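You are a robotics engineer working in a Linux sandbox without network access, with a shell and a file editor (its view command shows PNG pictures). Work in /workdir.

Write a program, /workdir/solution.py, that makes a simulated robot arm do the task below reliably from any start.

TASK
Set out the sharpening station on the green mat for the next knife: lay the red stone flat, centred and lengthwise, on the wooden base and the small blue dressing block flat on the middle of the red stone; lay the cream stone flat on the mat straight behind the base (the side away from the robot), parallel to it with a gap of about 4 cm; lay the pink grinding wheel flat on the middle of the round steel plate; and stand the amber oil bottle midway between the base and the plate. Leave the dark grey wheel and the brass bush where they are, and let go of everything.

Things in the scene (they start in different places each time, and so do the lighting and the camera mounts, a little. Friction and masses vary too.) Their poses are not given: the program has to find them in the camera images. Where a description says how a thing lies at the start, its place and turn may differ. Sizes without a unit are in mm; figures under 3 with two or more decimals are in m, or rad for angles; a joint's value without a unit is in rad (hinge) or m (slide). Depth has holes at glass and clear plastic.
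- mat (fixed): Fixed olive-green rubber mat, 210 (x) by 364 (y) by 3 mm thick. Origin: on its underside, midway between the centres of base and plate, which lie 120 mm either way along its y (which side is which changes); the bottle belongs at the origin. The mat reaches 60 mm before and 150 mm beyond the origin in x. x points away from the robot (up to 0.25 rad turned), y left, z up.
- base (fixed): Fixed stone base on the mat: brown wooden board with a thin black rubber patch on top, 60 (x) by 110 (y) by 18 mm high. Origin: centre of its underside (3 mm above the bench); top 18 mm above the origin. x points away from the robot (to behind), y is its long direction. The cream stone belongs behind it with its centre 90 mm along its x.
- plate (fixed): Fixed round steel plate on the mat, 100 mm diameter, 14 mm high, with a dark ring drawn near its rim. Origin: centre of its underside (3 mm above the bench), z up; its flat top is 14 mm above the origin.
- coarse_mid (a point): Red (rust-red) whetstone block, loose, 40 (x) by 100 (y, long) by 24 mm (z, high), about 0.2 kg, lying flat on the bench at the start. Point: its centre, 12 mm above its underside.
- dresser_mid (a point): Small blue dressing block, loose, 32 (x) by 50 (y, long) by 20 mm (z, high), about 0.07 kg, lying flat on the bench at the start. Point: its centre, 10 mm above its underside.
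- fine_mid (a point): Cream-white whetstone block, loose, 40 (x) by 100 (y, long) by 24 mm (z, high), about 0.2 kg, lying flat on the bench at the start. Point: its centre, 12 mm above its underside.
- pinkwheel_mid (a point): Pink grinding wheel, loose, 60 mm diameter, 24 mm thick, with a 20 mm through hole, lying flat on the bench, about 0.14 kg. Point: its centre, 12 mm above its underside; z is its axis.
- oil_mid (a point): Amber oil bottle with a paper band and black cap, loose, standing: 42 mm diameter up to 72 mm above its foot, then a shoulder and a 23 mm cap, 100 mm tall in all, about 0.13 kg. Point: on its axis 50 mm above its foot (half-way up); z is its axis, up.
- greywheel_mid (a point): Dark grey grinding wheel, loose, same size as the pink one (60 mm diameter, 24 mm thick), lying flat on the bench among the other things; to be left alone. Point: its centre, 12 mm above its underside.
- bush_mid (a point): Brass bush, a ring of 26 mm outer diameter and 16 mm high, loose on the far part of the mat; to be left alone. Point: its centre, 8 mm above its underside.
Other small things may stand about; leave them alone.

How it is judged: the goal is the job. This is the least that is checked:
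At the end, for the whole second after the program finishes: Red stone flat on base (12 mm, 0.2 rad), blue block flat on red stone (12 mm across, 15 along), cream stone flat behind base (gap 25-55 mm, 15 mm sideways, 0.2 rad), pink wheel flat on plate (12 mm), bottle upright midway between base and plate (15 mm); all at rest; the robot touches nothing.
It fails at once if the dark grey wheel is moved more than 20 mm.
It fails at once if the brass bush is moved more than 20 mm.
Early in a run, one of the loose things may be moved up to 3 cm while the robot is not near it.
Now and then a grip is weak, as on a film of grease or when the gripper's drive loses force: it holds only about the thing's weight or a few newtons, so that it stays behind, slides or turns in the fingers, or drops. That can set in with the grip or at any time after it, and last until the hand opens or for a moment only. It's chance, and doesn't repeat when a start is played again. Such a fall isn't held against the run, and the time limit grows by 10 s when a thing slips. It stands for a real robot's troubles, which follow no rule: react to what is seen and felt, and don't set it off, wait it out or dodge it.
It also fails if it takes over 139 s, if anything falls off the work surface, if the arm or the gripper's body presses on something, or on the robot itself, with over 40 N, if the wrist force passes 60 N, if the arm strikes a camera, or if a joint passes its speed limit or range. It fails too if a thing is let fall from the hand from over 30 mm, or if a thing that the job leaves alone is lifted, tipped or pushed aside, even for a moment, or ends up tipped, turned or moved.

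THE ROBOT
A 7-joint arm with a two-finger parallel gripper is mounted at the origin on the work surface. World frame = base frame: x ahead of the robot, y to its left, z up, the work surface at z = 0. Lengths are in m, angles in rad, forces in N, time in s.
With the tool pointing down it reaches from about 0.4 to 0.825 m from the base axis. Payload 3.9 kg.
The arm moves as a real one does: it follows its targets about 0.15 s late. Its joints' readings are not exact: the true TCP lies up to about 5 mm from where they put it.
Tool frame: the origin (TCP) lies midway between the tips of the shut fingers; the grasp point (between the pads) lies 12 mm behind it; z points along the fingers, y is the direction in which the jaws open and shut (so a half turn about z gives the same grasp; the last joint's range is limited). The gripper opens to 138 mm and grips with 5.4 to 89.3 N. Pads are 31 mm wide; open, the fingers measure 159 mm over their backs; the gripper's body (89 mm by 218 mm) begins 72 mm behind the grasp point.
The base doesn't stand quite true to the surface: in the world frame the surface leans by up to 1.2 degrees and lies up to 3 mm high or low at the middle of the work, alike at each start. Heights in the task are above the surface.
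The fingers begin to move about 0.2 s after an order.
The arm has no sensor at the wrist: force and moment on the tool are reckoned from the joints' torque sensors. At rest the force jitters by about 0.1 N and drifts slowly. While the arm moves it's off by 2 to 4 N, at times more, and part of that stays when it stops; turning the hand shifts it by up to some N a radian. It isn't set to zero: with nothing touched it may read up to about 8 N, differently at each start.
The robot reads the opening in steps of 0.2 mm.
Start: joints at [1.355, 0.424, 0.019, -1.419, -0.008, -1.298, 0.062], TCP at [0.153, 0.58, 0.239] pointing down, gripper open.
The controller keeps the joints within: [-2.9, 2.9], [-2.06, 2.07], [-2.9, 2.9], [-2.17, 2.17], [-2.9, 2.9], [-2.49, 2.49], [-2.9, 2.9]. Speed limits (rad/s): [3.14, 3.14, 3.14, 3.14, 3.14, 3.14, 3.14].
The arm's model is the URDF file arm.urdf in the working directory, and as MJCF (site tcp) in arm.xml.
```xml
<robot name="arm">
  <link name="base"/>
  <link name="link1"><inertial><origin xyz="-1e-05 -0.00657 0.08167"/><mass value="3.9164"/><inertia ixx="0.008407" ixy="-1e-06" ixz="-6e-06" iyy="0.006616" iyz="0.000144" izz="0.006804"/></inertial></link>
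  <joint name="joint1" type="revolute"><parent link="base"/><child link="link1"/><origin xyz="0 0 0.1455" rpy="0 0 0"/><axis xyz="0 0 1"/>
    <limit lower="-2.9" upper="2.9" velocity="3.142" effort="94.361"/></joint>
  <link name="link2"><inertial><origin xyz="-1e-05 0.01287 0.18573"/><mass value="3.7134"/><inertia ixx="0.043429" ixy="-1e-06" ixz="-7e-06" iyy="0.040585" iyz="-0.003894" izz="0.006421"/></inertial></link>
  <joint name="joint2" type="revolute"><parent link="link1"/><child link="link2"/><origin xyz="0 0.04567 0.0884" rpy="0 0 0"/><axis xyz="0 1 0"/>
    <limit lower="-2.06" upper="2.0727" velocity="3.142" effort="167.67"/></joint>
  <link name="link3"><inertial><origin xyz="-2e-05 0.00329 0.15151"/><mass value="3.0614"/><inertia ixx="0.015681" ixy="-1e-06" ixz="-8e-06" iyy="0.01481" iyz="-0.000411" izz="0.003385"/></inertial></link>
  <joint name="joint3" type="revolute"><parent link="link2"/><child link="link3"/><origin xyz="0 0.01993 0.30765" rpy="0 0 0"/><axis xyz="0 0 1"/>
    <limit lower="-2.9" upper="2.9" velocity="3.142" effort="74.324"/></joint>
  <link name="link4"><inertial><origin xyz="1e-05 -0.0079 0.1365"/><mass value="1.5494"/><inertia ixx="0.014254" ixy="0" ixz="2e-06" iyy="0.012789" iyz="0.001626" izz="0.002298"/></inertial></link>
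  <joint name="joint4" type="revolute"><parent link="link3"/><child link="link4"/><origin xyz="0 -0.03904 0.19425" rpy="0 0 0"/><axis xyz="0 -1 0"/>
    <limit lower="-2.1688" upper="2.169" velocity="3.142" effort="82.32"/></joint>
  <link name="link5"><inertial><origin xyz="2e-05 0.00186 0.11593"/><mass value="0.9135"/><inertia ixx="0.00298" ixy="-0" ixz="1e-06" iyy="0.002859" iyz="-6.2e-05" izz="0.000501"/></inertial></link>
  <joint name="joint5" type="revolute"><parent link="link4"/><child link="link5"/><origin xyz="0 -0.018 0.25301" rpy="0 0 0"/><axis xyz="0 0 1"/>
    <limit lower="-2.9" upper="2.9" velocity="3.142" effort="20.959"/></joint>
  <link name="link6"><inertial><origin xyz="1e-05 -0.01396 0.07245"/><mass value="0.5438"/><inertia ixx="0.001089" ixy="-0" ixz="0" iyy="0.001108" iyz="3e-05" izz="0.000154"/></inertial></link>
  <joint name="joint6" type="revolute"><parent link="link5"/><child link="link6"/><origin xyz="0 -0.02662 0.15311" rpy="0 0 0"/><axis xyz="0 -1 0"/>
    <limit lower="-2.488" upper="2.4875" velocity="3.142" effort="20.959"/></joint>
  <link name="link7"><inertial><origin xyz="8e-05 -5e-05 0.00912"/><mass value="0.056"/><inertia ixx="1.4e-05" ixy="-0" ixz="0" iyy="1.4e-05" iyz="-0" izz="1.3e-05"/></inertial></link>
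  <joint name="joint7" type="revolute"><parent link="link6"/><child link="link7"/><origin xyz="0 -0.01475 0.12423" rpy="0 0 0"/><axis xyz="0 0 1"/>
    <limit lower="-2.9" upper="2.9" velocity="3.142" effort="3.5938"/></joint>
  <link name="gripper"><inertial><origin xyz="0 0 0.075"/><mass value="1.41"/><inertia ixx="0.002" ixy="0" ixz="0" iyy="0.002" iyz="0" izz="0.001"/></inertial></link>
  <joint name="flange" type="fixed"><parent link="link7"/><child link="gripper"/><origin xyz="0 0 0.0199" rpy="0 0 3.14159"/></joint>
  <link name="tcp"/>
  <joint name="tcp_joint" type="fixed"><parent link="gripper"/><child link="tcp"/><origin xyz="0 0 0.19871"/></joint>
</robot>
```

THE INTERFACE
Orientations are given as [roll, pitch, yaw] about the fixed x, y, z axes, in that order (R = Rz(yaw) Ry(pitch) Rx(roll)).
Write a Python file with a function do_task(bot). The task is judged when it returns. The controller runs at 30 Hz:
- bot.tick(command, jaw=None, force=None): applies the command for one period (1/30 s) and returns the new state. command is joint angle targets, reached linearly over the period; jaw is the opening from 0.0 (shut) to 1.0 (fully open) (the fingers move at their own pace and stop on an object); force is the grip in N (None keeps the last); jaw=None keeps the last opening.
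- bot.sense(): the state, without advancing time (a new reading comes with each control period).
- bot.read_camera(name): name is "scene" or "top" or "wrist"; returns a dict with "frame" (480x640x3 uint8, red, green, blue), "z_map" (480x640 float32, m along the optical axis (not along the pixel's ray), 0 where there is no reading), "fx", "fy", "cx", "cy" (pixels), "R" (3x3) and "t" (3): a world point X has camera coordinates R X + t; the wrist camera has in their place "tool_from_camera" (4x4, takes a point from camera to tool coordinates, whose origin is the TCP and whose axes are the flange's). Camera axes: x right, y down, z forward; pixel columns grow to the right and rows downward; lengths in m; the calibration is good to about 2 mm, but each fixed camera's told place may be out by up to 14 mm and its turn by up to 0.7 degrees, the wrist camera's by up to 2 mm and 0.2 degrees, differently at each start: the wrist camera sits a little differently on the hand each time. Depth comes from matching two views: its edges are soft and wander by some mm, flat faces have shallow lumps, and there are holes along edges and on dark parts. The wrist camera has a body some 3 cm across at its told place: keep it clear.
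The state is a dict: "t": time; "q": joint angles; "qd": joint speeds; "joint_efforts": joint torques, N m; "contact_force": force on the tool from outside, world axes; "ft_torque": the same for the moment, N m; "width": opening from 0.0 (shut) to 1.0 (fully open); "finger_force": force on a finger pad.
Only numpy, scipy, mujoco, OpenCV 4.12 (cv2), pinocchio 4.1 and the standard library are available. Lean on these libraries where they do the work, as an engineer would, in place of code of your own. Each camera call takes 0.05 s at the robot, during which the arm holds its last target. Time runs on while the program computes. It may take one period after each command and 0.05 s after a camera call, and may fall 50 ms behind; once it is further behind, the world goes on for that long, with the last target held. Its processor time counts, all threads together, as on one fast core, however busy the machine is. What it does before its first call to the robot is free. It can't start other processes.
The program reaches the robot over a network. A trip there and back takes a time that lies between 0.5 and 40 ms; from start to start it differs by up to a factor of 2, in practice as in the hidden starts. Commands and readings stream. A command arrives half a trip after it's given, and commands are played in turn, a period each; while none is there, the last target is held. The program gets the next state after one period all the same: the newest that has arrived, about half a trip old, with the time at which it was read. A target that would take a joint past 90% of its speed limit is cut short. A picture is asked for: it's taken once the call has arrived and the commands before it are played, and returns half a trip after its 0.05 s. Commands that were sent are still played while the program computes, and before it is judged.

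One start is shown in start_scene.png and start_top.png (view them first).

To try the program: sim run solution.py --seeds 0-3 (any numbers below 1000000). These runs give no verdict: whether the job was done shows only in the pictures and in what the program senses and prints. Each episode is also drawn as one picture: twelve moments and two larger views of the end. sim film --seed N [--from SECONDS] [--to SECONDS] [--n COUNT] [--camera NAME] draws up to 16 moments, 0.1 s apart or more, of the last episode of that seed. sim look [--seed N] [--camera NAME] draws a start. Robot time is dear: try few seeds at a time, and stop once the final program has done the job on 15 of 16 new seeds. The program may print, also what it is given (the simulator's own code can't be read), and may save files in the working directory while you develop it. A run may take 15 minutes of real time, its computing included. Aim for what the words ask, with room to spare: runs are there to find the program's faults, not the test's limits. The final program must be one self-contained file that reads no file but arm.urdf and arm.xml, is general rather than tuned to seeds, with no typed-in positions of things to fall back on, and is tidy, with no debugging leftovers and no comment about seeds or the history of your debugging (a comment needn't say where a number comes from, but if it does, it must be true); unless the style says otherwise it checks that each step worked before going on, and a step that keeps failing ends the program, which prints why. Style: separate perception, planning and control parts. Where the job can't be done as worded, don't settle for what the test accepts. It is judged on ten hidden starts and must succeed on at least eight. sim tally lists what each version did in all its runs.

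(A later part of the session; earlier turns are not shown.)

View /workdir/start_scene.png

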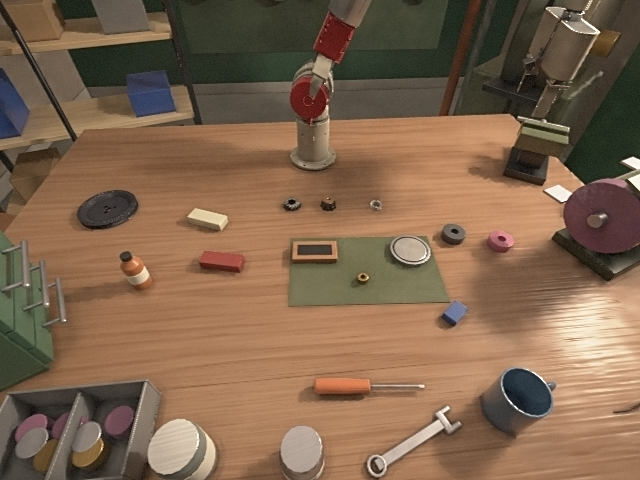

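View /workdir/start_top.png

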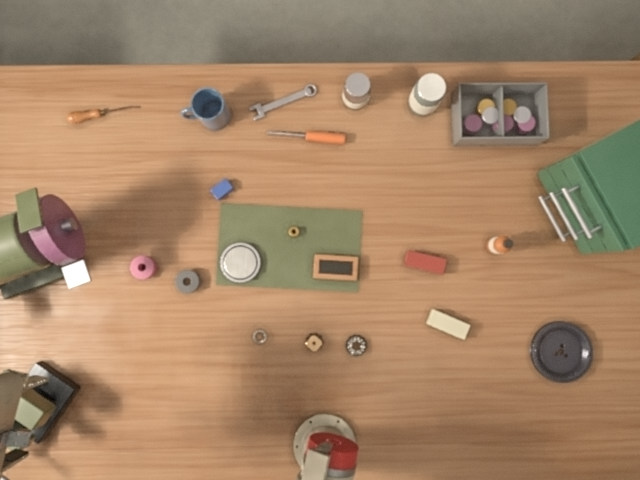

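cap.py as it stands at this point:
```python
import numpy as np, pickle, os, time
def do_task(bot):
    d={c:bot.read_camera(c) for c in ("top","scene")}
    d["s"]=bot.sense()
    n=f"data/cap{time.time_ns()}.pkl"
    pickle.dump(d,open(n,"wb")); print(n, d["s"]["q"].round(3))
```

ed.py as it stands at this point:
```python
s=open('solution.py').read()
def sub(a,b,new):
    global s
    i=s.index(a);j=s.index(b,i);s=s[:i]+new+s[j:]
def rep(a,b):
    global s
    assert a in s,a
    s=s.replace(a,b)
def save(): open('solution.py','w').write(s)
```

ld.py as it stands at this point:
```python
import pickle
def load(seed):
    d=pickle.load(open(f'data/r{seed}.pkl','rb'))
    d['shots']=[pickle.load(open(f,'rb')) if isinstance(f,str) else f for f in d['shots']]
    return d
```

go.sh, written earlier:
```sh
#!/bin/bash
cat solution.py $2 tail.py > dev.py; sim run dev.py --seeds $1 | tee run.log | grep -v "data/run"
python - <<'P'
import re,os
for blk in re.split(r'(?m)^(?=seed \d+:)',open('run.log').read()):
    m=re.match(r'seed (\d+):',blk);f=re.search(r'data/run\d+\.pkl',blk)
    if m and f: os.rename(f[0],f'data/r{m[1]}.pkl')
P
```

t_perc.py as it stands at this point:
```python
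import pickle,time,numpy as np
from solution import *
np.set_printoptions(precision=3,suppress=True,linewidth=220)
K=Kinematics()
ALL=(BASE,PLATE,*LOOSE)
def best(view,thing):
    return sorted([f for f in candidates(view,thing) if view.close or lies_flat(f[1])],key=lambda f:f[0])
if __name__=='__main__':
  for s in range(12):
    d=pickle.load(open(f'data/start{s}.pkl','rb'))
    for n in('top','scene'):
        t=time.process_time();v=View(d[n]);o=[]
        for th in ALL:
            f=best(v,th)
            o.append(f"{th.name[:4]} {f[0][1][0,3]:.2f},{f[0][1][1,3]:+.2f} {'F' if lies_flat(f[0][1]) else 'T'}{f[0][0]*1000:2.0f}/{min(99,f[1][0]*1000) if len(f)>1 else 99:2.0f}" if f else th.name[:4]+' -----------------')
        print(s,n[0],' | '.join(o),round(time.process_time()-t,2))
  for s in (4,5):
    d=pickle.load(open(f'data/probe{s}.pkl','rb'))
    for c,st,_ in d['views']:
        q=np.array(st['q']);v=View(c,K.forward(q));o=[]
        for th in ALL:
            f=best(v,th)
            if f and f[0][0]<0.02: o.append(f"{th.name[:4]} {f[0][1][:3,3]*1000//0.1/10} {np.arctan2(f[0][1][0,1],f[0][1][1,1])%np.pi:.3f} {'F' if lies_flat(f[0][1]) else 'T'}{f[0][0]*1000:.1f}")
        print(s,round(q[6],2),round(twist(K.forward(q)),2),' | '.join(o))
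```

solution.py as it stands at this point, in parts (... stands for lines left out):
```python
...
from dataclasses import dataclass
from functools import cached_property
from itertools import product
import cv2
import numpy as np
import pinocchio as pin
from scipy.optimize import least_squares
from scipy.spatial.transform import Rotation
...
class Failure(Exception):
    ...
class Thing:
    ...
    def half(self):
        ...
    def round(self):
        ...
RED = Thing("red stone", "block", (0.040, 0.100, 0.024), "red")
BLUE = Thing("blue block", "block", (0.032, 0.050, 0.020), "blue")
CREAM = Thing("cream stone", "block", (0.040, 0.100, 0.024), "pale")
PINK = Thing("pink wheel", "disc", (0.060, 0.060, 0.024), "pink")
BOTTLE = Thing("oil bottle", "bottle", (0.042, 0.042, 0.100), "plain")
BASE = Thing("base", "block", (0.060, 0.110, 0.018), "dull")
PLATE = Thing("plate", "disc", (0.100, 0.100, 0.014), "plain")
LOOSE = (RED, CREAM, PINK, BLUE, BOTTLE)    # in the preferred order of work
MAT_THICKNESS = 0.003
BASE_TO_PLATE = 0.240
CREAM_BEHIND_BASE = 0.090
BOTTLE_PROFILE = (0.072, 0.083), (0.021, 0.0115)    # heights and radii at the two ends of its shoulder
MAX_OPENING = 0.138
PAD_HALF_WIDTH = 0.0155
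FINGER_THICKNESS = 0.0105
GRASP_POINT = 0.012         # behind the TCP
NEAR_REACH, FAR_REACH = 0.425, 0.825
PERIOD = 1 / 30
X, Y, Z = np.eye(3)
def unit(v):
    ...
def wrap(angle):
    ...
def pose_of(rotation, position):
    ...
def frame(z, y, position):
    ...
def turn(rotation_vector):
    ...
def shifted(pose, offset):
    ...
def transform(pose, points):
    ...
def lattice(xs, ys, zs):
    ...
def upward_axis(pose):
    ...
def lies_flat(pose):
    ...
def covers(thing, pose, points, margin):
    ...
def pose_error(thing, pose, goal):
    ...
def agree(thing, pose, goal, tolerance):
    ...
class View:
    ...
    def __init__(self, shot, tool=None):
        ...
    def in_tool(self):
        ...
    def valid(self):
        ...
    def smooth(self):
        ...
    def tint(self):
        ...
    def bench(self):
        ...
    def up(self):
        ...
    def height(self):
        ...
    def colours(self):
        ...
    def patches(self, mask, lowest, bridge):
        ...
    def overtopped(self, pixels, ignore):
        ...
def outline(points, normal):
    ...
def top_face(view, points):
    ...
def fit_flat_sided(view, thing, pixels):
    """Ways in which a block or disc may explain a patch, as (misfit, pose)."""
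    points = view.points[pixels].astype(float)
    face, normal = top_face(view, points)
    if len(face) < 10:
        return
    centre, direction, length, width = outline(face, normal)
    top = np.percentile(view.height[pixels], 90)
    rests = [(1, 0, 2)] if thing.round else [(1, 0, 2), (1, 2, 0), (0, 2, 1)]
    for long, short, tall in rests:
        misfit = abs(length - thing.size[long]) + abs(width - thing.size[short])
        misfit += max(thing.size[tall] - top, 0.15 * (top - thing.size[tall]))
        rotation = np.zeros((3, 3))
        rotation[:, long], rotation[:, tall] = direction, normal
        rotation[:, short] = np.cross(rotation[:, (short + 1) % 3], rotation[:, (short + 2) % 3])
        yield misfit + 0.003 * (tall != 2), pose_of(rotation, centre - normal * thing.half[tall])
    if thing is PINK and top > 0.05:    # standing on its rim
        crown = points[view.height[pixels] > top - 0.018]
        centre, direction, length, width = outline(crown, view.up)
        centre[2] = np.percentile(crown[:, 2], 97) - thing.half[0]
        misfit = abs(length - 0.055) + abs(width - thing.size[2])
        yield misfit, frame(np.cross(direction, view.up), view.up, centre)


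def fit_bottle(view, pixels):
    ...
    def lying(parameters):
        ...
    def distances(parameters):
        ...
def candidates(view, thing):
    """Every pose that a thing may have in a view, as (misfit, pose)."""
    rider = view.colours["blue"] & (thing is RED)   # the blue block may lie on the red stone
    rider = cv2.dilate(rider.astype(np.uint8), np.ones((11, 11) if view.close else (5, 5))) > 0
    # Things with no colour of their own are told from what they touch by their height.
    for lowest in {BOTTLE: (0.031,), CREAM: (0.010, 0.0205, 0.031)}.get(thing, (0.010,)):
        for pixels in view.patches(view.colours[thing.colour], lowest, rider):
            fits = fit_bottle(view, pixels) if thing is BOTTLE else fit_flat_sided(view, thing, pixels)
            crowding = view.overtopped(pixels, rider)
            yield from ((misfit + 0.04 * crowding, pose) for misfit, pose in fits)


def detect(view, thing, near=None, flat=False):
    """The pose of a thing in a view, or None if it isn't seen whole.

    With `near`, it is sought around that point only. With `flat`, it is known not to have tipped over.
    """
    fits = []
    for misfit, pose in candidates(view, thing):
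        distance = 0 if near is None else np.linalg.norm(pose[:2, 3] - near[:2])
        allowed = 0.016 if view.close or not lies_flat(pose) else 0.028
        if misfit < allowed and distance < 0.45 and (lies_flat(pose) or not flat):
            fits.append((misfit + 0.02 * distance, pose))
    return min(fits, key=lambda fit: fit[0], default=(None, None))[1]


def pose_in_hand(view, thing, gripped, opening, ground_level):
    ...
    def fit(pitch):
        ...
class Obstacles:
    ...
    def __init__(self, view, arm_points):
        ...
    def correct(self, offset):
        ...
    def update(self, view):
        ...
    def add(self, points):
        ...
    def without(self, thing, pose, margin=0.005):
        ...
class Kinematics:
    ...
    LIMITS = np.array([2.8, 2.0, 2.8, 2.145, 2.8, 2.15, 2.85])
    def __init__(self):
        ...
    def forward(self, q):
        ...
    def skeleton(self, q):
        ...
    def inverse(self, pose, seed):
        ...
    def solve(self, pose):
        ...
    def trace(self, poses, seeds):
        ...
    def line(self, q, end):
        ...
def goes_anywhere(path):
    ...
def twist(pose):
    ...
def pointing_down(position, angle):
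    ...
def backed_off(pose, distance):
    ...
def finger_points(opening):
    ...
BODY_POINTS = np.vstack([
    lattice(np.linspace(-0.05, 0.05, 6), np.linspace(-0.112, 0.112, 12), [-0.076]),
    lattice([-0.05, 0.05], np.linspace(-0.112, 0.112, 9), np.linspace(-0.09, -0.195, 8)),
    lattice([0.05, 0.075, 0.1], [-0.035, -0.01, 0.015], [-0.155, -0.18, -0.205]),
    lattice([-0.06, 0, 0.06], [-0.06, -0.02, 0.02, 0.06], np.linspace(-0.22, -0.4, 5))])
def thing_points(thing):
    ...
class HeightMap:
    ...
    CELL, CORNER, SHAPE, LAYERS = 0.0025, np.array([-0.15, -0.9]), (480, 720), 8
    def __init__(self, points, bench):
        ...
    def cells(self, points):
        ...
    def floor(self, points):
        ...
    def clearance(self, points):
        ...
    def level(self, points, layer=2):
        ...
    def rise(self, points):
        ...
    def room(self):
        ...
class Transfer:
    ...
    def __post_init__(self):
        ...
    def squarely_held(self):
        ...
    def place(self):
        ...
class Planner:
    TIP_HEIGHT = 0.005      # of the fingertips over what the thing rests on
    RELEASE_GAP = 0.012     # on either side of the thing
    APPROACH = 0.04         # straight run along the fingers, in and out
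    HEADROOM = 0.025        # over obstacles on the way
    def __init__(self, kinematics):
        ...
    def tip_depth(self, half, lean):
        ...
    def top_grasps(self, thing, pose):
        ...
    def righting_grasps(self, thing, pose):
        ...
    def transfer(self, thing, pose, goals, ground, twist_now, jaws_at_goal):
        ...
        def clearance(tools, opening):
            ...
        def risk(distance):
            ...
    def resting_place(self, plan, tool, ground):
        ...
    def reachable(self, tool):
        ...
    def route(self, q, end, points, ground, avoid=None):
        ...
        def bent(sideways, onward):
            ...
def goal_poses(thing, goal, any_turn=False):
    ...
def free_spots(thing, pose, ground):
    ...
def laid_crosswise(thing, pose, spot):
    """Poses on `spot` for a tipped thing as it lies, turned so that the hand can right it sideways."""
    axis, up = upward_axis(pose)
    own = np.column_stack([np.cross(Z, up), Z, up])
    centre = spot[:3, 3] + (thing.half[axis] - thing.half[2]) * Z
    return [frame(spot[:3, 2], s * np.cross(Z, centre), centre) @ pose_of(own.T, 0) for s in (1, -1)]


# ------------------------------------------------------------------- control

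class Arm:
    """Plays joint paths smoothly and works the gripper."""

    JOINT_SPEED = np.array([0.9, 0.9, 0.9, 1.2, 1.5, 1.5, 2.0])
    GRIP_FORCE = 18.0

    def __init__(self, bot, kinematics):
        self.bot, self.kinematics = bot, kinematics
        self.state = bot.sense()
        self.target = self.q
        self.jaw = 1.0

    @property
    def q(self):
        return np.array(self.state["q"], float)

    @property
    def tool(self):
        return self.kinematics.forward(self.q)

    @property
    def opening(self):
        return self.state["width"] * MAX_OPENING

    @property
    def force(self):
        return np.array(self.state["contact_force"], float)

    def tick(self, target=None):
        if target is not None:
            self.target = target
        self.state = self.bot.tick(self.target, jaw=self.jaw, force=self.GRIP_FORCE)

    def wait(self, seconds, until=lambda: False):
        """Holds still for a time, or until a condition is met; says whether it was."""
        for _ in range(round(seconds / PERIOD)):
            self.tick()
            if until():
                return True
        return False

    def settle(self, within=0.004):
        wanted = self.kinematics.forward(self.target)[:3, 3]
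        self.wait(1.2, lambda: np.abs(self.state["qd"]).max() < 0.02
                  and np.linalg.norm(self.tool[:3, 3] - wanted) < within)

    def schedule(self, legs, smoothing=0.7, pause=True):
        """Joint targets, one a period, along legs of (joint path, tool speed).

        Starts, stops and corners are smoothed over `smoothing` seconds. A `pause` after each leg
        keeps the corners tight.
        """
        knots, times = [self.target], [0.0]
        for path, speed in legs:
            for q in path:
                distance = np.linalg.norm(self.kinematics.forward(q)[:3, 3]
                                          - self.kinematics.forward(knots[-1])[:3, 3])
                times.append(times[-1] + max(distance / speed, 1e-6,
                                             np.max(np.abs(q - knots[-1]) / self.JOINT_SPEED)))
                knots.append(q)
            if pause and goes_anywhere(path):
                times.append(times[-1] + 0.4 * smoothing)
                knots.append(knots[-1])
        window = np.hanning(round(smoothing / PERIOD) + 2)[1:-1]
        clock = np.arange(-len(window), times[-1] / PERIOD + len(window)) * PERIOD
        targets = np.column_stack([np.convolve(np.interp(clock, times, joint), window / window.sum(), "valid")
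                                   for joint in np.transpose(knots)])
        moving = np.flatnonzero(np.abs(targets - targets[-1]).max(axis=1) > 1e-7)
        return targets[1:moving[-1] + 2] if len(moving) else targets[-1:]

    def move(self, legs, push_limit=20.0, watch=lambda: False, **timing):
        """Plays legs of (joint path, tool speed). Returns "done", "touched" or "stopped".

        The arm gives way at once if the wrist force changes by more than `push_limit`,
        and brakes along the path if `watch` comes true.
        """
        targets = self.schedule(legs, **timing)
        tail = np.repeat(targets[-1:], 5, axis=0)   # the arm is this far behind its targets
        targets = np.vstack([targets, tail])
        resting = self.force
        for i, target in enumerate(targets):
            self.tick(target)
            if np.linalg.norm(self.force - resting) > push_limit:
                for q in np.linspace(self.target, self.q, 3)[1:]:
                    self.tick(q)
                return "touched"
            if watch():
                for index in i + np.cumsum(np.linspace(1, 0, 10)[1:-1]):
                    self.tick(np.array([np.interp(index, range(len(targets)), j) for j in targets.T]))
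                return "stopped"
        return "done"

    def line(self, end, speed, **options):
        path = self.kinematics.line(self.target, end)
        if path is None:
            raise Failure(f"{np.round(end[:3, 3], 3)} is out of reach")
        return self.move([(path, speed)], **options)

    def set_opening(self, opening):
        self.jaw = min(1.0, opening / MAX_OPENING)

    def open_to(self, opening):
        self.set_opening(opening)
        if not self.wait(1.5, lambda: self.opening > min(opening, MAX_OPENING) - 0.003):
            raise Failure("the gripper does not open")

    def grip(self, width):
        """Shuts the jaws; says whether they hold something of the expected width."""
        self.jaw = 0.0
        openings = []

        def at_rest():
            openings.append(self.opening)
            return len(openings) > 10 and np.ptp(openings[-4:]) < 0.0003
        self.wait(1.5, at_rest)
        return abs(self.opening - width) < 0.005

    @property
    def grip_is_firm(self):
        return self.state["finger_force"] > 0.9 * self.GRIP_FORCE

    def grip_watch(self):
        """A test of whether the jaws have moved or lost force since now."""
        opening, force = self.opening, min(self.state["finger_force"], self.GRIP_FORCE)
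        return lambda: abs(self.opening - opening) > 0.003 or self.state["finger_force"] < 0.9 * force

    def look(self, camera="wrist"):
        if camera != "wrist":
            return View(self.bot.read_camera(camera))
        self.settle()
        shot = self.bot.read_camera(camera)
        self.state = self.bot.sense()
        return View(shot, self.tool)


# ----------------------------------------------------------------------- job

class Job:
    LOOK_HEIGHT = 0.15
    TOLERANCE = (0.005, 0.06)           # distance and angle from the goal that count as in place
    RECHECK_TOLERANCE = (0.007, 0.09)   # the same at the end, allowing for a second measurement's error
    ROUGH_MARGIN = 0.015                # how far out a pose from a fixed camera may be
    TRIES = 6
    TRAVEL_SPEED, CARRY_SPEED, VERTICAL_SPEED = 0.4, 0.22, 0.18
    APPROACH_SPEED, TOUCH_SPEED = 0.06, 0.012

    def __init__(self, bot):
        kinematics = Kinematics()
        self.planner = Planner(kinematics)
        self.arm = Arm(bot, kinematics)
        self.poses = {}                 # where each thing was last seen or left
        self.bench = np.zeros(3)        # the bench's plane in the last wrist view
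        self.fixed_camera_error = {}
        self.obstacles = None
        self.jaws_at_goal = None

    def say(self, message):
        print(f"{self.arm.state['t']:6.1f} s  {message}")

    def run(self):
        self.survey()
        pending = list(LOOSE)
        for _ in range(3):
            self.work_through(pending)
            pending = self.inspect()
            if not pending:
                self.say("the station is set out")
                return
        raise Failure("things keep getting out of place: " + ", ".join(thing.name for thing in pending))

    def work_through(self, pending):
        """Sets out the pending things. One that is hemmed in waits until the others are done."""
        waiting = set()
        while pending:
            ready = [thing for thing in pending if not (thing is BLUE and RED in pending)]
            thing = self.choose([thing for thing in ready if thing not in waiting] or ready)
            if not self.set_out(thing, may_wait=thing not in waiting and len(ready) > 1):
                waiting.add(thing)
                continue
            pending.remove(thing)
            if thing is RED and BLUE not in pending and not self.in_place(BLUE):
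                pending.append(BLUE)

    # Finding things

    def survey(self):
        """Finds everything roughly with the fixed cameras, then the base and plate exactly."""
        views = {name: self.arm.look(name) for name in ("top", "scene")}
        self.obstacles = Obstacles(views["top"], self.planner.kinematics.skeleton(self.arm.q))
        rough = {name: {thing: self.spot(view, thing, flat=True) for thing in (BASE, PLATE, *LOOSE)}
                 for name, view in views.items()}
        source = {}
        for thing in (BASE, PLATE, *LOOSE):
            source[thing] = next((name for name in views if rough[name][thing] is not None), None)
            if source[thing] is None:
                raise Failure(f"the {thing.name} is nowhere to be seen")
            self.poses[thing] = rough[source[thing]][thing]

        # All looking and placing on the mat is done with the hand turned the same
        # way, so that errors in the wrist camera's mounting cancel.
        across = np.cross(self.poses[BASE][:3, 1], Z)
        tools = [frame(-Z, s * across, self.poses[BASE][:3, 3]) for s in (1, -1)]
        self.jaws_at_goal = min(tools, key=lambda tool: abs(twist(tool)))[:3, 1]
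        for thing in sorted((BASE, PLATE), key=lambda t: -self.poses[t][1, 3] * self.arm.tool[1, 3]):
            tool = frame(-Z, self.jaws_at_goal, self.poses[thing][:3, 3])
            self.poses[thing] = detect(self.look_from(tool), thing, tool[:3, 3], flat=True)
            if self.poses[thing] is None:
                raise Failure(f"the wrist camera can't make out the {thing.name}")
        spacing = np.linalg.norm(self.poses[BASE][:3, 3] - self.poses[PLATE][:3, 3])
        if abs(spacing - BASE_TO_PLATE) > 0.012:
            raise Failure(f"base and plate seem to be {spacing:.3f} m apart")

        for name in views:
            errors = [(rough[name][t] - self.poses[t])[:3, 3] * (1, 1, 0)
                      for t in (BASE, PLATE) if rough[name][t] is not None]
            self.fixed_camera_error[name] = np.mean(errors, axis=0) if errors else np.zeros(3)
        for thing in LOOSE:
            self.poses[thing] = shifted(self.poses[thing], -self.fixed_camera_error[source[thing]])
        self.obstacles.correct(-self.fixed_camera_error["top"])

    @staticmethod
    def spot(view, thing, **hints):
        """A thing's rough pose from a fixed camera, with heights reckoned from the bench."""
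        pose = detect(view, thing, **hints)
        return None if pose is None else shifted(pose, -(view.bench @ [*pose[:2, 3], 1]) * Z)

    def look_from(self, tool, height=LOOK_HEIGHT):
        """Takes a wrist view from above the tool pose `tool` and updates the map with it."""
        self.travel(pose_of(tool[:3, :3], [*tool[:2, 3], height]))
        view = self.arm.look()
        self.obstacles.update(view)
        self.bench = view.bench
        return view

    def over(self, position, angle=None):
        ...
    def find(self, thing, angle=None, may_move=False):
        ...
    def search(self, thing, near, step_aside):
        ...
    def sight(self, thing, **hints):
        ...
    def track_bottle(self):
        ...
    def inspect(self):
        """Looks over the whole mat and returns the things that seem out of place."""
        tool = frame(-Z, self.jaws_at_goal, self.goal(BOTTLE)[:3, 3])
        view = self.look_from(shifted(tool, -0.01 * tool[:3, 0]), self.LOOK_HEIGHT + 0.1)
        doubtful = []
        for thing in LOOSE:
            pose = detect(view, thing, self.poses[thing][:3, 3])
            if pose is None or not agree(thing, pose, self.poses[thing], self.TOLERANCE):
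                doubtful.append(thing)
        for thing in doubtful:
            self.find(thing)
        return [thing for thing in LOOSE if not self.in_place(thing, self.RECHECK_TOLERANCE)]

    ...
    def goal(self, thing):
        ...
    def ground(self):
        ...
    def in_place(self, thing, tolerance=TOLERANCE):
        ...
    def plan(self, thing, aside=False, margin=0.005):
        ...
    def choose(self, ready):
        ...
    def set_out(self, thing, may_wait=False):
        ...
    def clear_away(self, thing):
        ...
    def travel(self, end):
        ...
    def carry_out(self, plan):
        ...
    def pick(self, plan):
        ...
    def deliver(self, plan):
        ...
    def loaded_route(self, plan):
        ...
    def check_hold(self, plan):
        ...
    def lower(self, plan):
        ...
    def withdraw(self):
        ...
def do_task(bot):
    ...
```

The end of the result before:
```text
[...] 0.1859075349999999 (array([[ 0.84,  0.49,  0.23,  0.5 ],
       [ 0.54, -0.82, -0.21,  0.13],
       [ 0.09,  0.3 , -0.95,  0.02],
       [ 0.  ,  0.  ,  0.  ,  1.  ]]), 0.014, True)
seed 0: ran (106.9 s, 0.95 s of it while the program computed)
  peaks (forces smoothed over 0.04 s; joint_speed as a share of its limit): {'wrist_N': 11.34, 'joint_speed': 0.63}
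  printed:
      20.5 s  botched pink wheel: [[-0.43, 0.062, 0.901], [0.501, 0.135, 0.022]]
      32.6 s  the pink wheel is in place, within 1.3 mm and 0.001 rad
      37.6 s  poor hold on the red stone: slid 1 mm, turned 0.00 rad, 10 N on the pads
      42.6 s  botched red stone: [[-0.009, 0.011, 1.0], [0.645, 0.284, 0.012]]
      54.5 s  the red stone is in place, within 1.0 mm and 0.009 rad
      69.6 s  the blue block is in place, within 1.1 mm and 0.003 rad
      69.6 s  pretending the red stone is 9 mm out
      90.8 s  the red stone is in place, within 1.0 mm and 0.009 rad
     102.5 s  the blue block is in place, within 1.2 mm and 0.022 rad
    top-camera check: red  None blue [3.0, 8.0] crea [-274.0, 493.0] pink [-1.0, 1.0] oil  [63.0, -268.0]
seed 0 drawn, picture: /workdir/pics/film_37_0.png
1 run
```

```bash
cd /workdir; awk 'length>120' solution.py | wc -l; md5sum solution.py; sim run solution.py --seeds 100-107 | tee f1.log
```

```text
0
f542f424b713e3badfc461b04fff09e9  solution.py
seed 100: ran (76.28 s, 1.06 s of it while the program computed)
  peaks (forces smoothed over 0.04 s; joint_speed as a share of its limit): {'wrist_N': 12.76, 'joint_speed': 0.63}
  printed:
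      18.7 s  the red stone is in place, within 1.1 mm and 0.004 rad
      31.0 s  the cream stone is in place, within 1.0 mm and 0.006 rad
      45.9 s  the pink wheel is in place, within 0.8 mm and 0.000 rad
      60.0 s  the blue block is in place, within 1.1 mm and 0.010 rad
      73.7 s  the oil bottle is in place, within 0.7 mm and 0.001 rad
      75.0 s  the station is set out
seed 101: ran (78.71 s, 0.56 s of it while the program computed)
  peaks (forces smoothed over 0.04 s; joint_speed as a share of its limit): {'wrist_N': 14.63, 'joint_speed': 0.63}
  printed:
      18.9 s  the red stone is in place, within 1.4 mm and 0.011 rad
      33.6 s  the cream stone is in place, within 0.8 mm and 0.016 rad
      47.5 s  the pink wheel is in place, within 0.7 mm and 0.001 rad
      60.4 s  the oil bottle is in place, within 1.5 mm and 0.000 rad
      76.0 s  the blue block is in place, within 1.3 mm and 0.003 rad
      77.4 s  the station is set out
seed 102: ran (1.64 s, 0.17 s of it while the program computed)
  peaks (forces smoothed over 0.04 s; joint_speed as a share of its limit): {'wrist_N': 0.83, 'joint_speed': 0.01}
  printed:
       0.0 s  giving up: the pink wheel is nowhere to be seen
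seed 103: ran (86.48 s, 0.79 s of it while the program computed)
  peaks (forces smoothed over 0.04 s; joint_speed as a share of its limit): {'wrist_N': 10.89, 'joint_speed': 0.64}
  printed:
      21.4 s  the red stone is in place, within 2.6 mm and 0.012 rad
      33.0 s  the cream stone is in place, within 1.6 mm and 0.010 rad
      38.8 s  poor hold on the pink wheel: slid 1 mm, turned 0.00 rad, 7 N on the pads
      39.8 s  poor hold on the pink wheel: slid 2 mm, turned 0.00 rad, 7 N on the pads
      58.1 s  the pink wheel is in place, within 1.1 mm and 0.000 rad
      71.1 s  the blue block is in place, within 1.4 mm and 0.004 rad
      83.9 s  the oil bottle is in place, within 1.2 mm and 0.001 rad
      85.2 s  the station is set out
seed 104: ran (75.36 s, 0.51 s of it while the program computed)
  peaks (forces smoothed over 0.04 s; joint_speed as a share of its limit): {'wrist_N': 10.86, 'joint_speed': 0.65}
  printed:
      17.1 s  the red stone is in place, within 0.5 mm and 0.004 rad
      31.9 s  the cream stone is in place, within 0.6 mm and 0.004 rad
      45.4 s  the pink wheel is in place, within 1.4 mm and 0.001 rad
      59.7 s  the blue block is in place, within 2.5 mm and 0.005 rad
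      72.8 s  the oil bottle is in place, within 0.3 mm and 0.000 rad
      74.0 s  the station is set out
seed 105: ran (85.26 s, 0.57 s of it while the program computed)
  peaks (forces smoothed over 0.04 s; joint_speed as a share of its limit): {'wrist_N': 12.81, 'joint_speed': 0.63}
  printed:
      19.0 s  the red stone is in place, within 2.0 mm and 0.017 rad
      25.3 s  the cream stone slipped out of the hand
      38.6 s  the cream stone is in place, within 2.4 mm and 0.005 rad
      52.1 s  the pink wheel is in place, within 2.1 mm and 0.001 rad
      66.2 s  the oil bottle is in place, within 2.2 mm and 0.001 rad
      82.5 s  the blue block is in place, within 1.3 mm and 0.027 rad
      83.9 s  the station is set out
seed 106: ran (79.09 s, 0.5 s of it while the program computed)
  peaks (forces smoothed over 0.04 s; joint_speed as a share of its limit): {'wrist_N': 14.05, 'joint_speed': 0.64}
  printed:
      18.6 s  the red stone is in place, within 1.0 mm and 0.002 rad
      32.4 s  the cream stone is in place, within 1.1 mm and 0.005 rad
      47.1 s  the pink wheel is in place, within 1.2 mm and 0.000 rad
      61.4 s  the blue block is in place, within 0.2 mm and 0.004 rad
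      75.0 s  the oil bottle is in place, within 1.5 mm and 0.001 rad
      77.8 s  the station is set out
seed 107: ran (75.5 s, 0.61 s of it while the program computed)
  peaks (forces smoothed over 0.04 s; joint_speed as a share of its limit): {'wrist_N': 15.21, 'joint_speed': 0.5}
  printed:
      19.5 s  the red stone is in place, within 1.0 mm and 0.001 rad
      33.8 s  the cream stone is in place, within 0.5 mm and 0.002 rad
      46.1 s  the pink wheel is in place, within 1.5 mm and 0.000 rad
      59.6 s  the blue block is in place, within 0.4 mm and 0.006 rad
      72.9 s  the oil bottle is in place, within 0.7 mm and 0.001 rad
      74.2 s  the station is set out
seed 100 drawn, picture: /workdir/pics/film_45_100.png
seed 101 drawn, picture: /workdir/pics/film_45_101.png
seed 103 drawn, picture: /workdir/pics/film_45_103.png
seed 104 drawn, picture: /workdir/pics/film_45_104.png
seed 105 drawn, picture: /workdir/pics/film_45_105.png
seed 106 drawn, picture: /workdir/pics/film_45_106.png
seed 107 drawn, picture: /workdir/pics/film_45_107.png
8 run
```

```bash
cd /workdir; sim run cap.py --seeds 102,200-239 > cap.log; python - <<'E'
import re,os
t=open('cap.log').read()
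for s,f in re.findall(r'seed (\d+):.*?(data/cap\d+\.pkl)',t,re.S): os.rename(f,f'data/start{s}.pkl')
E
cat > t_p2.py <<'E'
import glob,re,pickle
from solution import *
from t_perc import best,ALL
for s in sorted(int(re.findall(r'\d+',f)[0]) for f in glob.glob('data/start*')):
    d=pickle.load(open(f'data/start{s}.pkl','rb'));V=[View(d[n]) for n in('top','scene')];o=[];bad=False
    for th in ALL:
        F=[best(v,th) for v in V];m=[min(99,f[0][0]*1000) if f else 99 for f in F]
        far=[f for f in F[0][1:] if np.linalg.norm((f[1]-F[0][0][1])[:2,3])>0.02]
        sec=min(99,far[0][0]*1000) if far else 99
        dis=m[0]<28 and m[1]<28 and np.linalg.norm((F[0][0][1]-F[1][0][1])[:2,3])>0.05
        bad|=m[0]>17 or dis or sec<30 or m[1]>28
        o.append(f"{th.name[:4]} {m[0]:2.0f}/{sec:2.0f} {m[1]:2.0f}{'!' if dis else ' '}")
    if bad: print(f'{s:3d}',' | '.join(o))
E
python t_p2.py; python - <<'E'
import pickle
from solution import *
d=pickle.load(open('data/start102.pkl','rb'));o=[]
for n in('top','scene'):
    v=View(d[n]);im=d[n]['frame'][...,::-1].copy()//3
    for k,c in(('red',(0,0,255)),('pink',(255,150,255)),('blue',(255,80,0))): im[v.colours[k]&(v.height>0.01)]=c
    o.append(np.hstack([d[n]['frame'][...,::-1],im]))
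cv2.imwrite('m.png',np.vstack(o))
E
```

View /workdir/m.png

```text
  3 base  4/49 10  | plat  6/54 13  | red   3/99 10  | crea  3/45  6  | pink 14/99 26  | blue  5/99  7  | oil   6/38 30 
  6 base  5/41  8  | plat  7/52  3  | red   1/89 20  | crea  4/55  5  | pink 13/99 99  | blue 10/99 12  | oil   2/99 17 
  7 base  3/48  9  | plat  8/52  5  | red   0/95  2  | crea  3/50 10  | pink 10/99 26  | blue  6/99 99  | oil   4/99  1 
 10 base  6/51  9  | plat  7/48  4  | red   5/99  5  | crea  5/51  2  | pink 15/99 30  | blue  9/99 16  | oil   0/99  1 
102 base  7/43  9  | plat  5/60  8  | red   3/96  6  | crea  3/47  3  | pink 28/99 39  | blue  9/99 11  | oil   5/99  6 
201 base 10/50 14  | plat  5/52  7  | red   3/85  7  | crea  4/54  4  | pink 10/99 16  | blue 11/99 66  | oil   1/99 20 
202 base  5/50 10  | plat  8/48  5  | red   6/99  9  | crea  6/53  4  | pink 10/96 14  | blue  9/99  4  | oil   5/97 42 
204 base  3/44  8  | plat 13/51  2  | red   2/83  7  | crea  3/45 25  | pink  9/99 14  | blue  4/99  5  | oil   7/99 32 
205 base  1/49 14  | plat  3/51  3  | red   4/99 15  | crea  2/54  7  | pink  8/99 16  | blue  5/99  4  | oil   2/99 30 
207 base  3/49 13  | plat  8/49  4  | red   3/99 14  | crea  4/41  3  | pink 10/99 14  | blue  3/99 99  | oil   1/99 10 
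209 base  6/43  9  | plat  6/53  4  | red   4/99 10  | crea  5/48  3  | pink 10/99 21  | blue  9/99 10  | oil   1/99 31 
210 base  2/75 10  | plat  4/52  7  | red   2/72  9  | crea  3/45  4  | pink 13/99 29  | blue  4/99  4  | oil   1/99 18 
211 base  6/36 12  | plat 11/55  1  | red   7/99  6  | crea  4/52  9  | pink 10/99 49  | blue  4/99  9  | oil   3/99 16 
214 base  4/48 10  | plat 16/55  4  | red   1/99 10  | crea  2/47  2  | pink 20/99 34  | blue 15/99  7  | oil   4/99 13 
216 base  9/46  9  | plat  8/53  8  | red   4/99 12  | crea  3/51  3  | pink  8/99 29  | blue  3/99 10  | oil   3/42 13 
219 base  7/50 12  | plat  7/52  4  | red   6/99  9  | crea  3/46  5  | pink 12/99 21  | blue  7/99 99  | oil   5/99  6 
220 base  6/46 11  | plat  6/50  6  | red   2/99 15  | crea  4/46  8  | pink 15/99 15  | blue 10/99  5  | oil   3/40 36 
221 base  6/42 12  | plat  8/56  6  | red   2/95 12  | crea  4/42  6  | pink 19/99 22  | blue 10/99 12  | oil   1/99 29 
222 base  8/45 12  | plat  2/53  4  | red   2/87 10  | crea  3/46  3  | pink  6/99 19  | blue  7/99  6  | oil   1/99 34 
228 base  9/48  9  | plat  4/52  4  | red   4/78 10  | crea  4/48  8  | pink  9/99 99  | blue  9/99 12  | oil   2/99 22 
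231 base  7/42 13  | plat  4/54  4  | red   5/76 37  | crea  4/48  4  | pink  5/99 99  | blue  3/99  7  | oil   4/99 25 
235 base  7/50 12  | plat  8/45  7  | red   4/95 62  | crea  5/33  8  | pink 16/99 31  | blue  8/99 18  | oil   2/99  4
```

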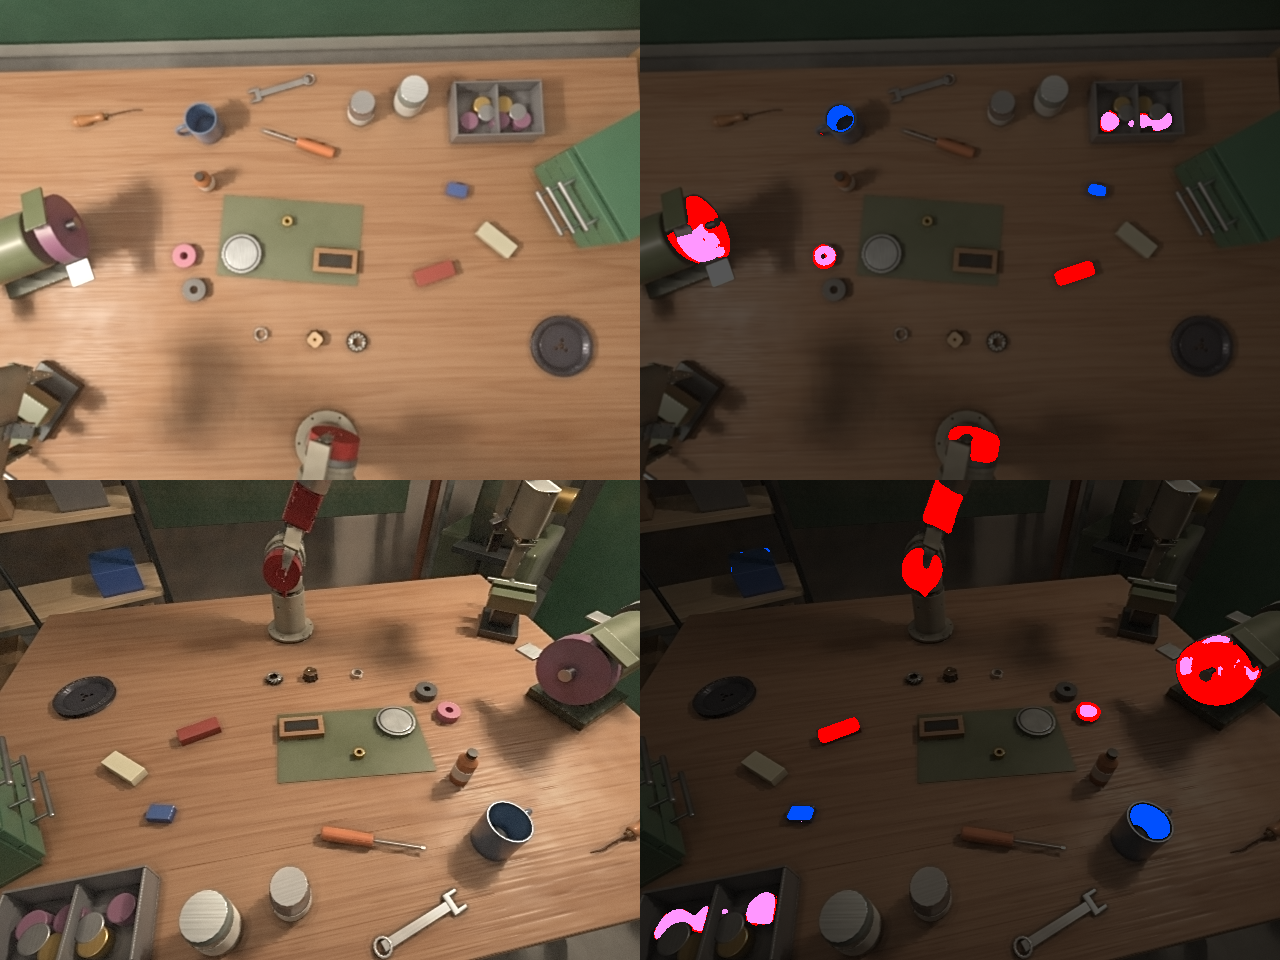

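```bash
cd /workdir; python - <<'E'
from ed import *
sub('''    # Things with no colour of their own''',"def detect(",'''    own = view.colours[thing.colour]
    # Things with no colour of their own are told from what they touch by their height.
    searches = [(own, lowest) for lowest in {BOTTLE: (0.031,), CREAM: (0.010, 0.0205, 0.031)}.get(thing, (0.010,))]
    if thing in (RED, PINK):    # edges and highlights of either can pass for the other
        searches.append((view.colours["red"] | view.colours["pink"], 0.010))
    for mask, lowest in searches:
        for pixels in view.patches(mask, lowest, rider):
            if own[pixels].mean() > 0.15:
                fits = fit_bottle(view, pixels) if thing is BOTTLE else fit_flat_sided(view, thing, pixels)
                crowding = view.overtopped(pixels, rider)
                yield from ((misfit + 0.04 * crowding, pose) for misfit, pose in fits)


''')
sub('''        source = {}
''','''        # All looking and placing''','''        for thing in (BASE, PLATE):
            seen = [poses[thing] for poses in rough.values() if poses[thing] is not None]
            if not seen:
                raise Failure(f"the {thing.name} is nowhere to be seen")
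            self.poses[thing] = seen[0]

''')
sub('''        for thing in LOOSE:
            self.poses[thing] = shifted(self.poses[thing], -self.fixed''',"    @staticmethod",'''        self.obstacles.correct(-self.fixed_camera_error["top"])
        for thing in LOOSE:
            seen = [shifted(poses[thing], -self.fixed_camera_error[name])
                    for name, poses in rough.items() if poses[thing] is not None]
            self.poses[thing] = seen[0] if seen else self.sweep(thing)

    def sweep(self, thing):
        """Searches the bench with the wrist camera for a thing that the fixed cameras miss."""
        for bearing in (0.8, 0.45, -0.45, -0.8):
            position = (NEAR_REACH + 0.1) * turn(bearing * Z)[:3, 0]
            pose = detect(self.look_from(pointing_down(position, 0), 2 * self.LOOK_HEIGHT), thing, flat=True)
            if pose is not None:
                return pose
        raise Failure(f"the {thing.name} is nowhere to be seen")

''')
save()
E
python t_p2.py
cat > t_w.py <<'E'
# wrist views of all logged runs: misfit of things that are near the image centre, and false matches
import glob,re,collections
from solution import *
from ld import load
K=Kinematics();M=collections.defaultdict(list);H=collections.defaultdict(list)
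for s in (0,1,2,3,5,6,7,8,9,10,11):
    d=load(s)
    for n,c,st in d['shots']:
        if n!='wrist' or st['finger_force']>1: continue
        v=View(c,K.forward(np.array(st['q'])))
        for th in LOOSE:
            f=sorted(candidates(v,th),key=lambda f:f[0])
            if f and np.linalg.norm((f[0][1]-v.tool)[:2,3])<0.04: M[th.name].append(f[0][0]*1000)
            far=[g for g in f[1:] if np.linalg.norm((g[1]-f[0][1])[:2,3])>0.03 and g[0]<0.02]
            if far: print('second match',s,round(st['t']),th.name,round(f[0][0]*1000),round(far[0][0]*1000),far[0][1][:3,3].round(2),lies_flat(far[0][1]))
for k,m in M.items(): print(k,len(m),np.round(np.median(m),1),np.sort(m)[-5:].round(1))
E
python t_w.py
cat > sc5.py <<'E'

def scenario(job):
    spot=Job.spot
    job.spot=lambda v,t,**h: None if t is BLUE else spot(v,t,**h)
    job.survey(); job.say(f'swept: {job.poses[BLUE][:3,3].round(3)}'); job.find(BLUE); job.say(f'found: {job.poses[BLUE][:3,3].round(3)}')
E
./go.sh 102 sc5.py
```

```text
  3 base  4/49 10  | plat  6/54 13  | red   3/57 10  | crea  3/45  6  | pink 10/90  8  | blue  5/99  7  | oil   6/38 30 
  6 base  5/41  8  | plat  7/52  3  | red   1/57 20  | crea  4/55  5  | pink  3/99 99  | blue 10/99 12  | oil   2/99 17 
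  7 base  3/48  9  | plat  8/52  5  | red   0/60  2  | crea  3/50 10  | pink  4/98  6  | blue  6/99 99  | oil   4/99  1 
201 base 10/50 14  | plat  5/52  7  | red   3/85  7  | crea  4/54  4  | pink  7/99 13  | blue 11/99 66  | oil   1/99 20 
202 base  5/50 10  | plat  8/48  5  | red   6/97  9  | crea  6/53  4  | pink  9/96  7  | blue  9/99  4  | oil   5/97 42 
204 base  3/44  8  | plat 13/51  2  | red   2/83  7  | crea  3/45 25  | pink  3/99  9  | blue  4/99  5  | oil   7/99 32 
205 base  1/49 14  | plat  3/51  3  | red   4/99 15  | crea  2/54  7  | pink  3/91 16  | blue  5/99  4  | oil   2/99 30 
207 base  3/49 13  | plat  8/49  4  | red   3/92 14  | crea  4/41  3  | pink  7/99 12  | blue  3/99 99  | oil   1/99 10 
209 base  6/43  9  | plat  6/53  4  | red   4/99 10  | crea  5/48  3  | pink  6/92 15  | blue  9/99 10  | oil   1/99 31 
219 base  7/50 12  | plat  7/52  4  | red   6/99  9  | crea  3/46  5  | pink  5/93 10  | blue  7/99 99  | oil   5/99  6 
220 base  6/46 11  | plat  6/50  6  | red   2/60 15  | crea  4/46  8  | pink  4/95  8  | blue 10/99  5  | oil   3/40 36 
221 base  6/42 12  | plat  8/56  6  | red   2/95 12  | crea  4/42  6  | pink 18/99 16  | blue 10/99 12  | oil   1/99 29 
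222 base  8/45 12  | plat  2/53  4  | red   2/87 10  | crea  3/46  3  | pink  4/99  3  | blue  7/99  6  | oil   1/99 34 
228 base  9/48  9  | plat  4/52  4  | red   4/78 10  | crea  4/48  8  | pink  6/99 99  | blue  9/99 12  | oil   2/99 22 
231 base  7/42 13  | plat  4/54  4  | red   5/76 37  | crea  4/48  4  | pink  2/99 35  | blue  3/99  7  | oil   4/99 25 
235 base  7/50 12  | plat  8/45  7  | red   4/52 56  | crea  5/33  8  | pink  8/99  4  | blue  8/99 18  | oil   2/99  4 
second match 10 45 cream stone 2 16 [0.57 0.13 0.  ] True
second match 11 66 cream stone 3 16 [ 0.49 -0.17  0.01] True
second match 11 85 cream stone 4 14 [ 0.49 -0.17  0.01] True
second match 11 85 cream stone 5 13 [ 0.49 -0.17  0.01] True
pink wheel 42 8.1 [ 67.3  68.2  74.5  75.  108. ]
red stone 50 4.5 [6.2 6.2 6.5 6.6 6.8]
blue block 41 5.5 [11.  11.5 11.5 11.9 12. ]
cream stone 38 4.0 [ 82.3  82.8  83.4  84.3 102.7]
oil bottle 27 1.8 [2.6 2.8 3.3 3.3 3.4]
seed 102: ran (19.17 s, 0.29 s of it while the program computed)
  peaks (forces smoothed over 0.04 s; joint_speed as a share of its limit): {'wrist_N': 5.33, 'joint_speed': 0.52}
  printed:
      12.3 s  swept: [ 0.618 -0.352  0.01 ]
      13.9 s  found: [ 0.621 -0.351  0.012]
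    top-camera check: red  [-57.0, -255.0] blue [176.0, -316.0] crea [-43.0, -409.0] pink [-4.0, 141.0] oil  [192.0, 202.0]
seed 102 drawn, picture: /workdir/pics/film_87_102.png
1 run
```

```bash
cd /workdir; sed -i 's/0.15 \* (top - thing.size\[tall\])/0.1 * (top - thing.size[tall])/' solution.py; sed -i 's/np.sort(m)\[-5:\]/np.sort([x for x in m if x<40])[-5:]/' t_w.py; python t_w.py | tail -5; python t_p2.py | wc -l; awk 'length>120' solution.py | wc -l; md5sum solution.py; sim run solution.py --seeds 300-307 | tee f2.log | grep -v "in place"; grep -o "within [0-9.]* mm" f2.log | sort -k2 -n | tail -2
```

```text
pink wheel 42 7.3 [ 8.3 30.7 31.1 32.5 37.5]
red stone 50 3.5 [5.1 5.2 5.5 5.5 5.7]
blue block 41 5.5 [8.7 9.2 9.2 9.6 9.7]
cream stone 38 3.9 [4.  4.4 4.9 4.9 5.7]
oil bottle 27 1.8 [2.6 2.8 3.3 3.3 3.4]
16
0
f449abf721bfbcbe5343cbe4cdfc871b  solution.py
seed 300: ran (76.38 s, 1.08 s of it while the program computed)
  peaks (forces smoothed over 0.04 s; joint_speed as a share of its limit): {'wrist_N': 14.65, 'joint_speed': 0.56}
  printed:
      75.0 s  the station is set out
seed 301: ran (80.76 s, 0.68 s of it while the program computed)
  peaks (forces smoothed over 0.04 s; joint_speed as a share of its limit): {'wrist_N': 12.31, 'joint_speed': 0.64}
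  printed:
      79.4 s  the station is set out
seed 302: ran (79.11 s, 0.66 s of it while the program computed)
  peaks (forces smoothed over 0.04 s; joint_speed as a share of its limit): {'wrist_N': 16.06, 'joint_speed': 0.57}
  printed:
      77.8 s  the station is set out
seed 303: ran (76.91 s, 0.79 s of it while the program computed)
  peaks (forces smoothed over 0.04 s; joint_speed as a share of its limit): {'wrist_N': 15.66, 'joint_speed': 0.46}
  printed:
      75.5 s  the station is set out
seed 304: ran (75.23 s, 0.93 s of it while the program computed)
  peaks (forces smoothed over 0.04 s; joint_speed as a share of its limit): {'wrist_N': 15.52, 'joint_speed': 0.56}
  printed:
      73.8 s  the station is set out
seed 305: ran (60.61 s, 0.92 s of it while the program computed)
  peaks (forces smoothed over 0.04 s; joint_speed as a share of its limit): {'wrist_N': 14.87, 'joint_speed': 0.52}
  printed:
      59.2 s  giving up: there is no room to grasp the blue block
seed 306: ran (92.65 s, 0.84 s of it while the program computed)
  peaks (forces smoothed over 0.04 s; joint_speed as a share of its limit): {'wrist_N': 14.85, 'joint_speed': 0.65}
  printed:
      13.2 s  the red stone slipped out of the hand
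      91.3 s  the station is set out
seed 307: ran (78.73 s, 0.93 s of it while the program computed)
  peaks (forces smoothed over 0.04 s; joint_speed as a share of its limit): {'wrist_N': 9.1, 'joint_speed': 0.64}
  printed:
      77.4 s  the station is set out
seed 300 drawn, picture: /workdir/pics/film_95_300.png
seed 301 drawn, picture: /workdir/pics/film_95_301.png
seed 302 drawn, picture: /workdir/pics/film_95_302.png
seed 303 drawn, picture: /workdir/pics/film_95_303.png
seed 304 drawn, picture: /workdir/pics/film_95_304.png
seed 305 drawn, picture: /workdir/pics/film_95_305.png
seed 306 drawn, picture: /workdir/pics/film_95_306.png
seed 307 drawn, picture: /workdir/pics/film_95_307.png
8 run
within 2.9 mm
within 3.1 mm
```

```bash
cd /workdir; grep -A9 "^seed 305:" f2.log; ./go.sh 305
```

View /workdir/pics/film_95_305.png

```text
seed 305: ran (60.61 s, 0.92 s of it while the program computed)
  peaks (forces smoothed over 0.04 s; joint_speed as a share of its limit): {'wrist_N': 14.87, 'joint_speed': 0.52}
  printed:
      18.0 s  the red stone is in place, within 1.0 mm and 0.016 rad
      30.4 s  the cream stone is in place, within 1.8 mm and 0.005 rad
      43.7 s  the pink wheel is in place, within 2.0 mm and 0.001 rad
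      56.6 s  the oil bottle is in place, within 1.3 mm and 0.001 rad
      59.2 s  giving up: there is no room to grasp the blue block
seed 306: ran (92.65 s, 0.84 s of it while the program computed)
  peaks (forces smoothed over 0.04 s; joint_speed as a share of its limit): {'wrist_N': 14.85, 'joint_speed': 0.65}
seed 305: ran (71.28 s, 1.32 s of it while the program computed)
  peaks (forces smoothed over 0.04 s; joint_speed as a share of its limit): {'wrist_N': 16.4, 'joint_speed': 0.51}
  printed:
      17.9 s  the red stone is in place, within 0.7 mm and 0.001 rad
      30.1 s  the cream stone is in place, within 1.5 mm and 0.018 rad
      36.2 s  poor hold on the pink wheel: slid 2 mm, turned 0.00 rad, 5 N on the pads
      51.8 s  the pink wheel is in place, within 0.8 mm and 0.001 rad
      65.0 s  the oil bottle is in place, within 0.4 mm and 0.001 rad
      67.6 s  giving up: there is no room to grasp the blue block
    top-camera check: red  [-1.0, -2.0] blue [5.0, 620.0] crea [1.0, -1.0] pink [-3.0, 0.0] oil  [-3.0, -1.0]
seed 305 drawn, picture: /workdir/pics/film_96_305.png
1 run
```

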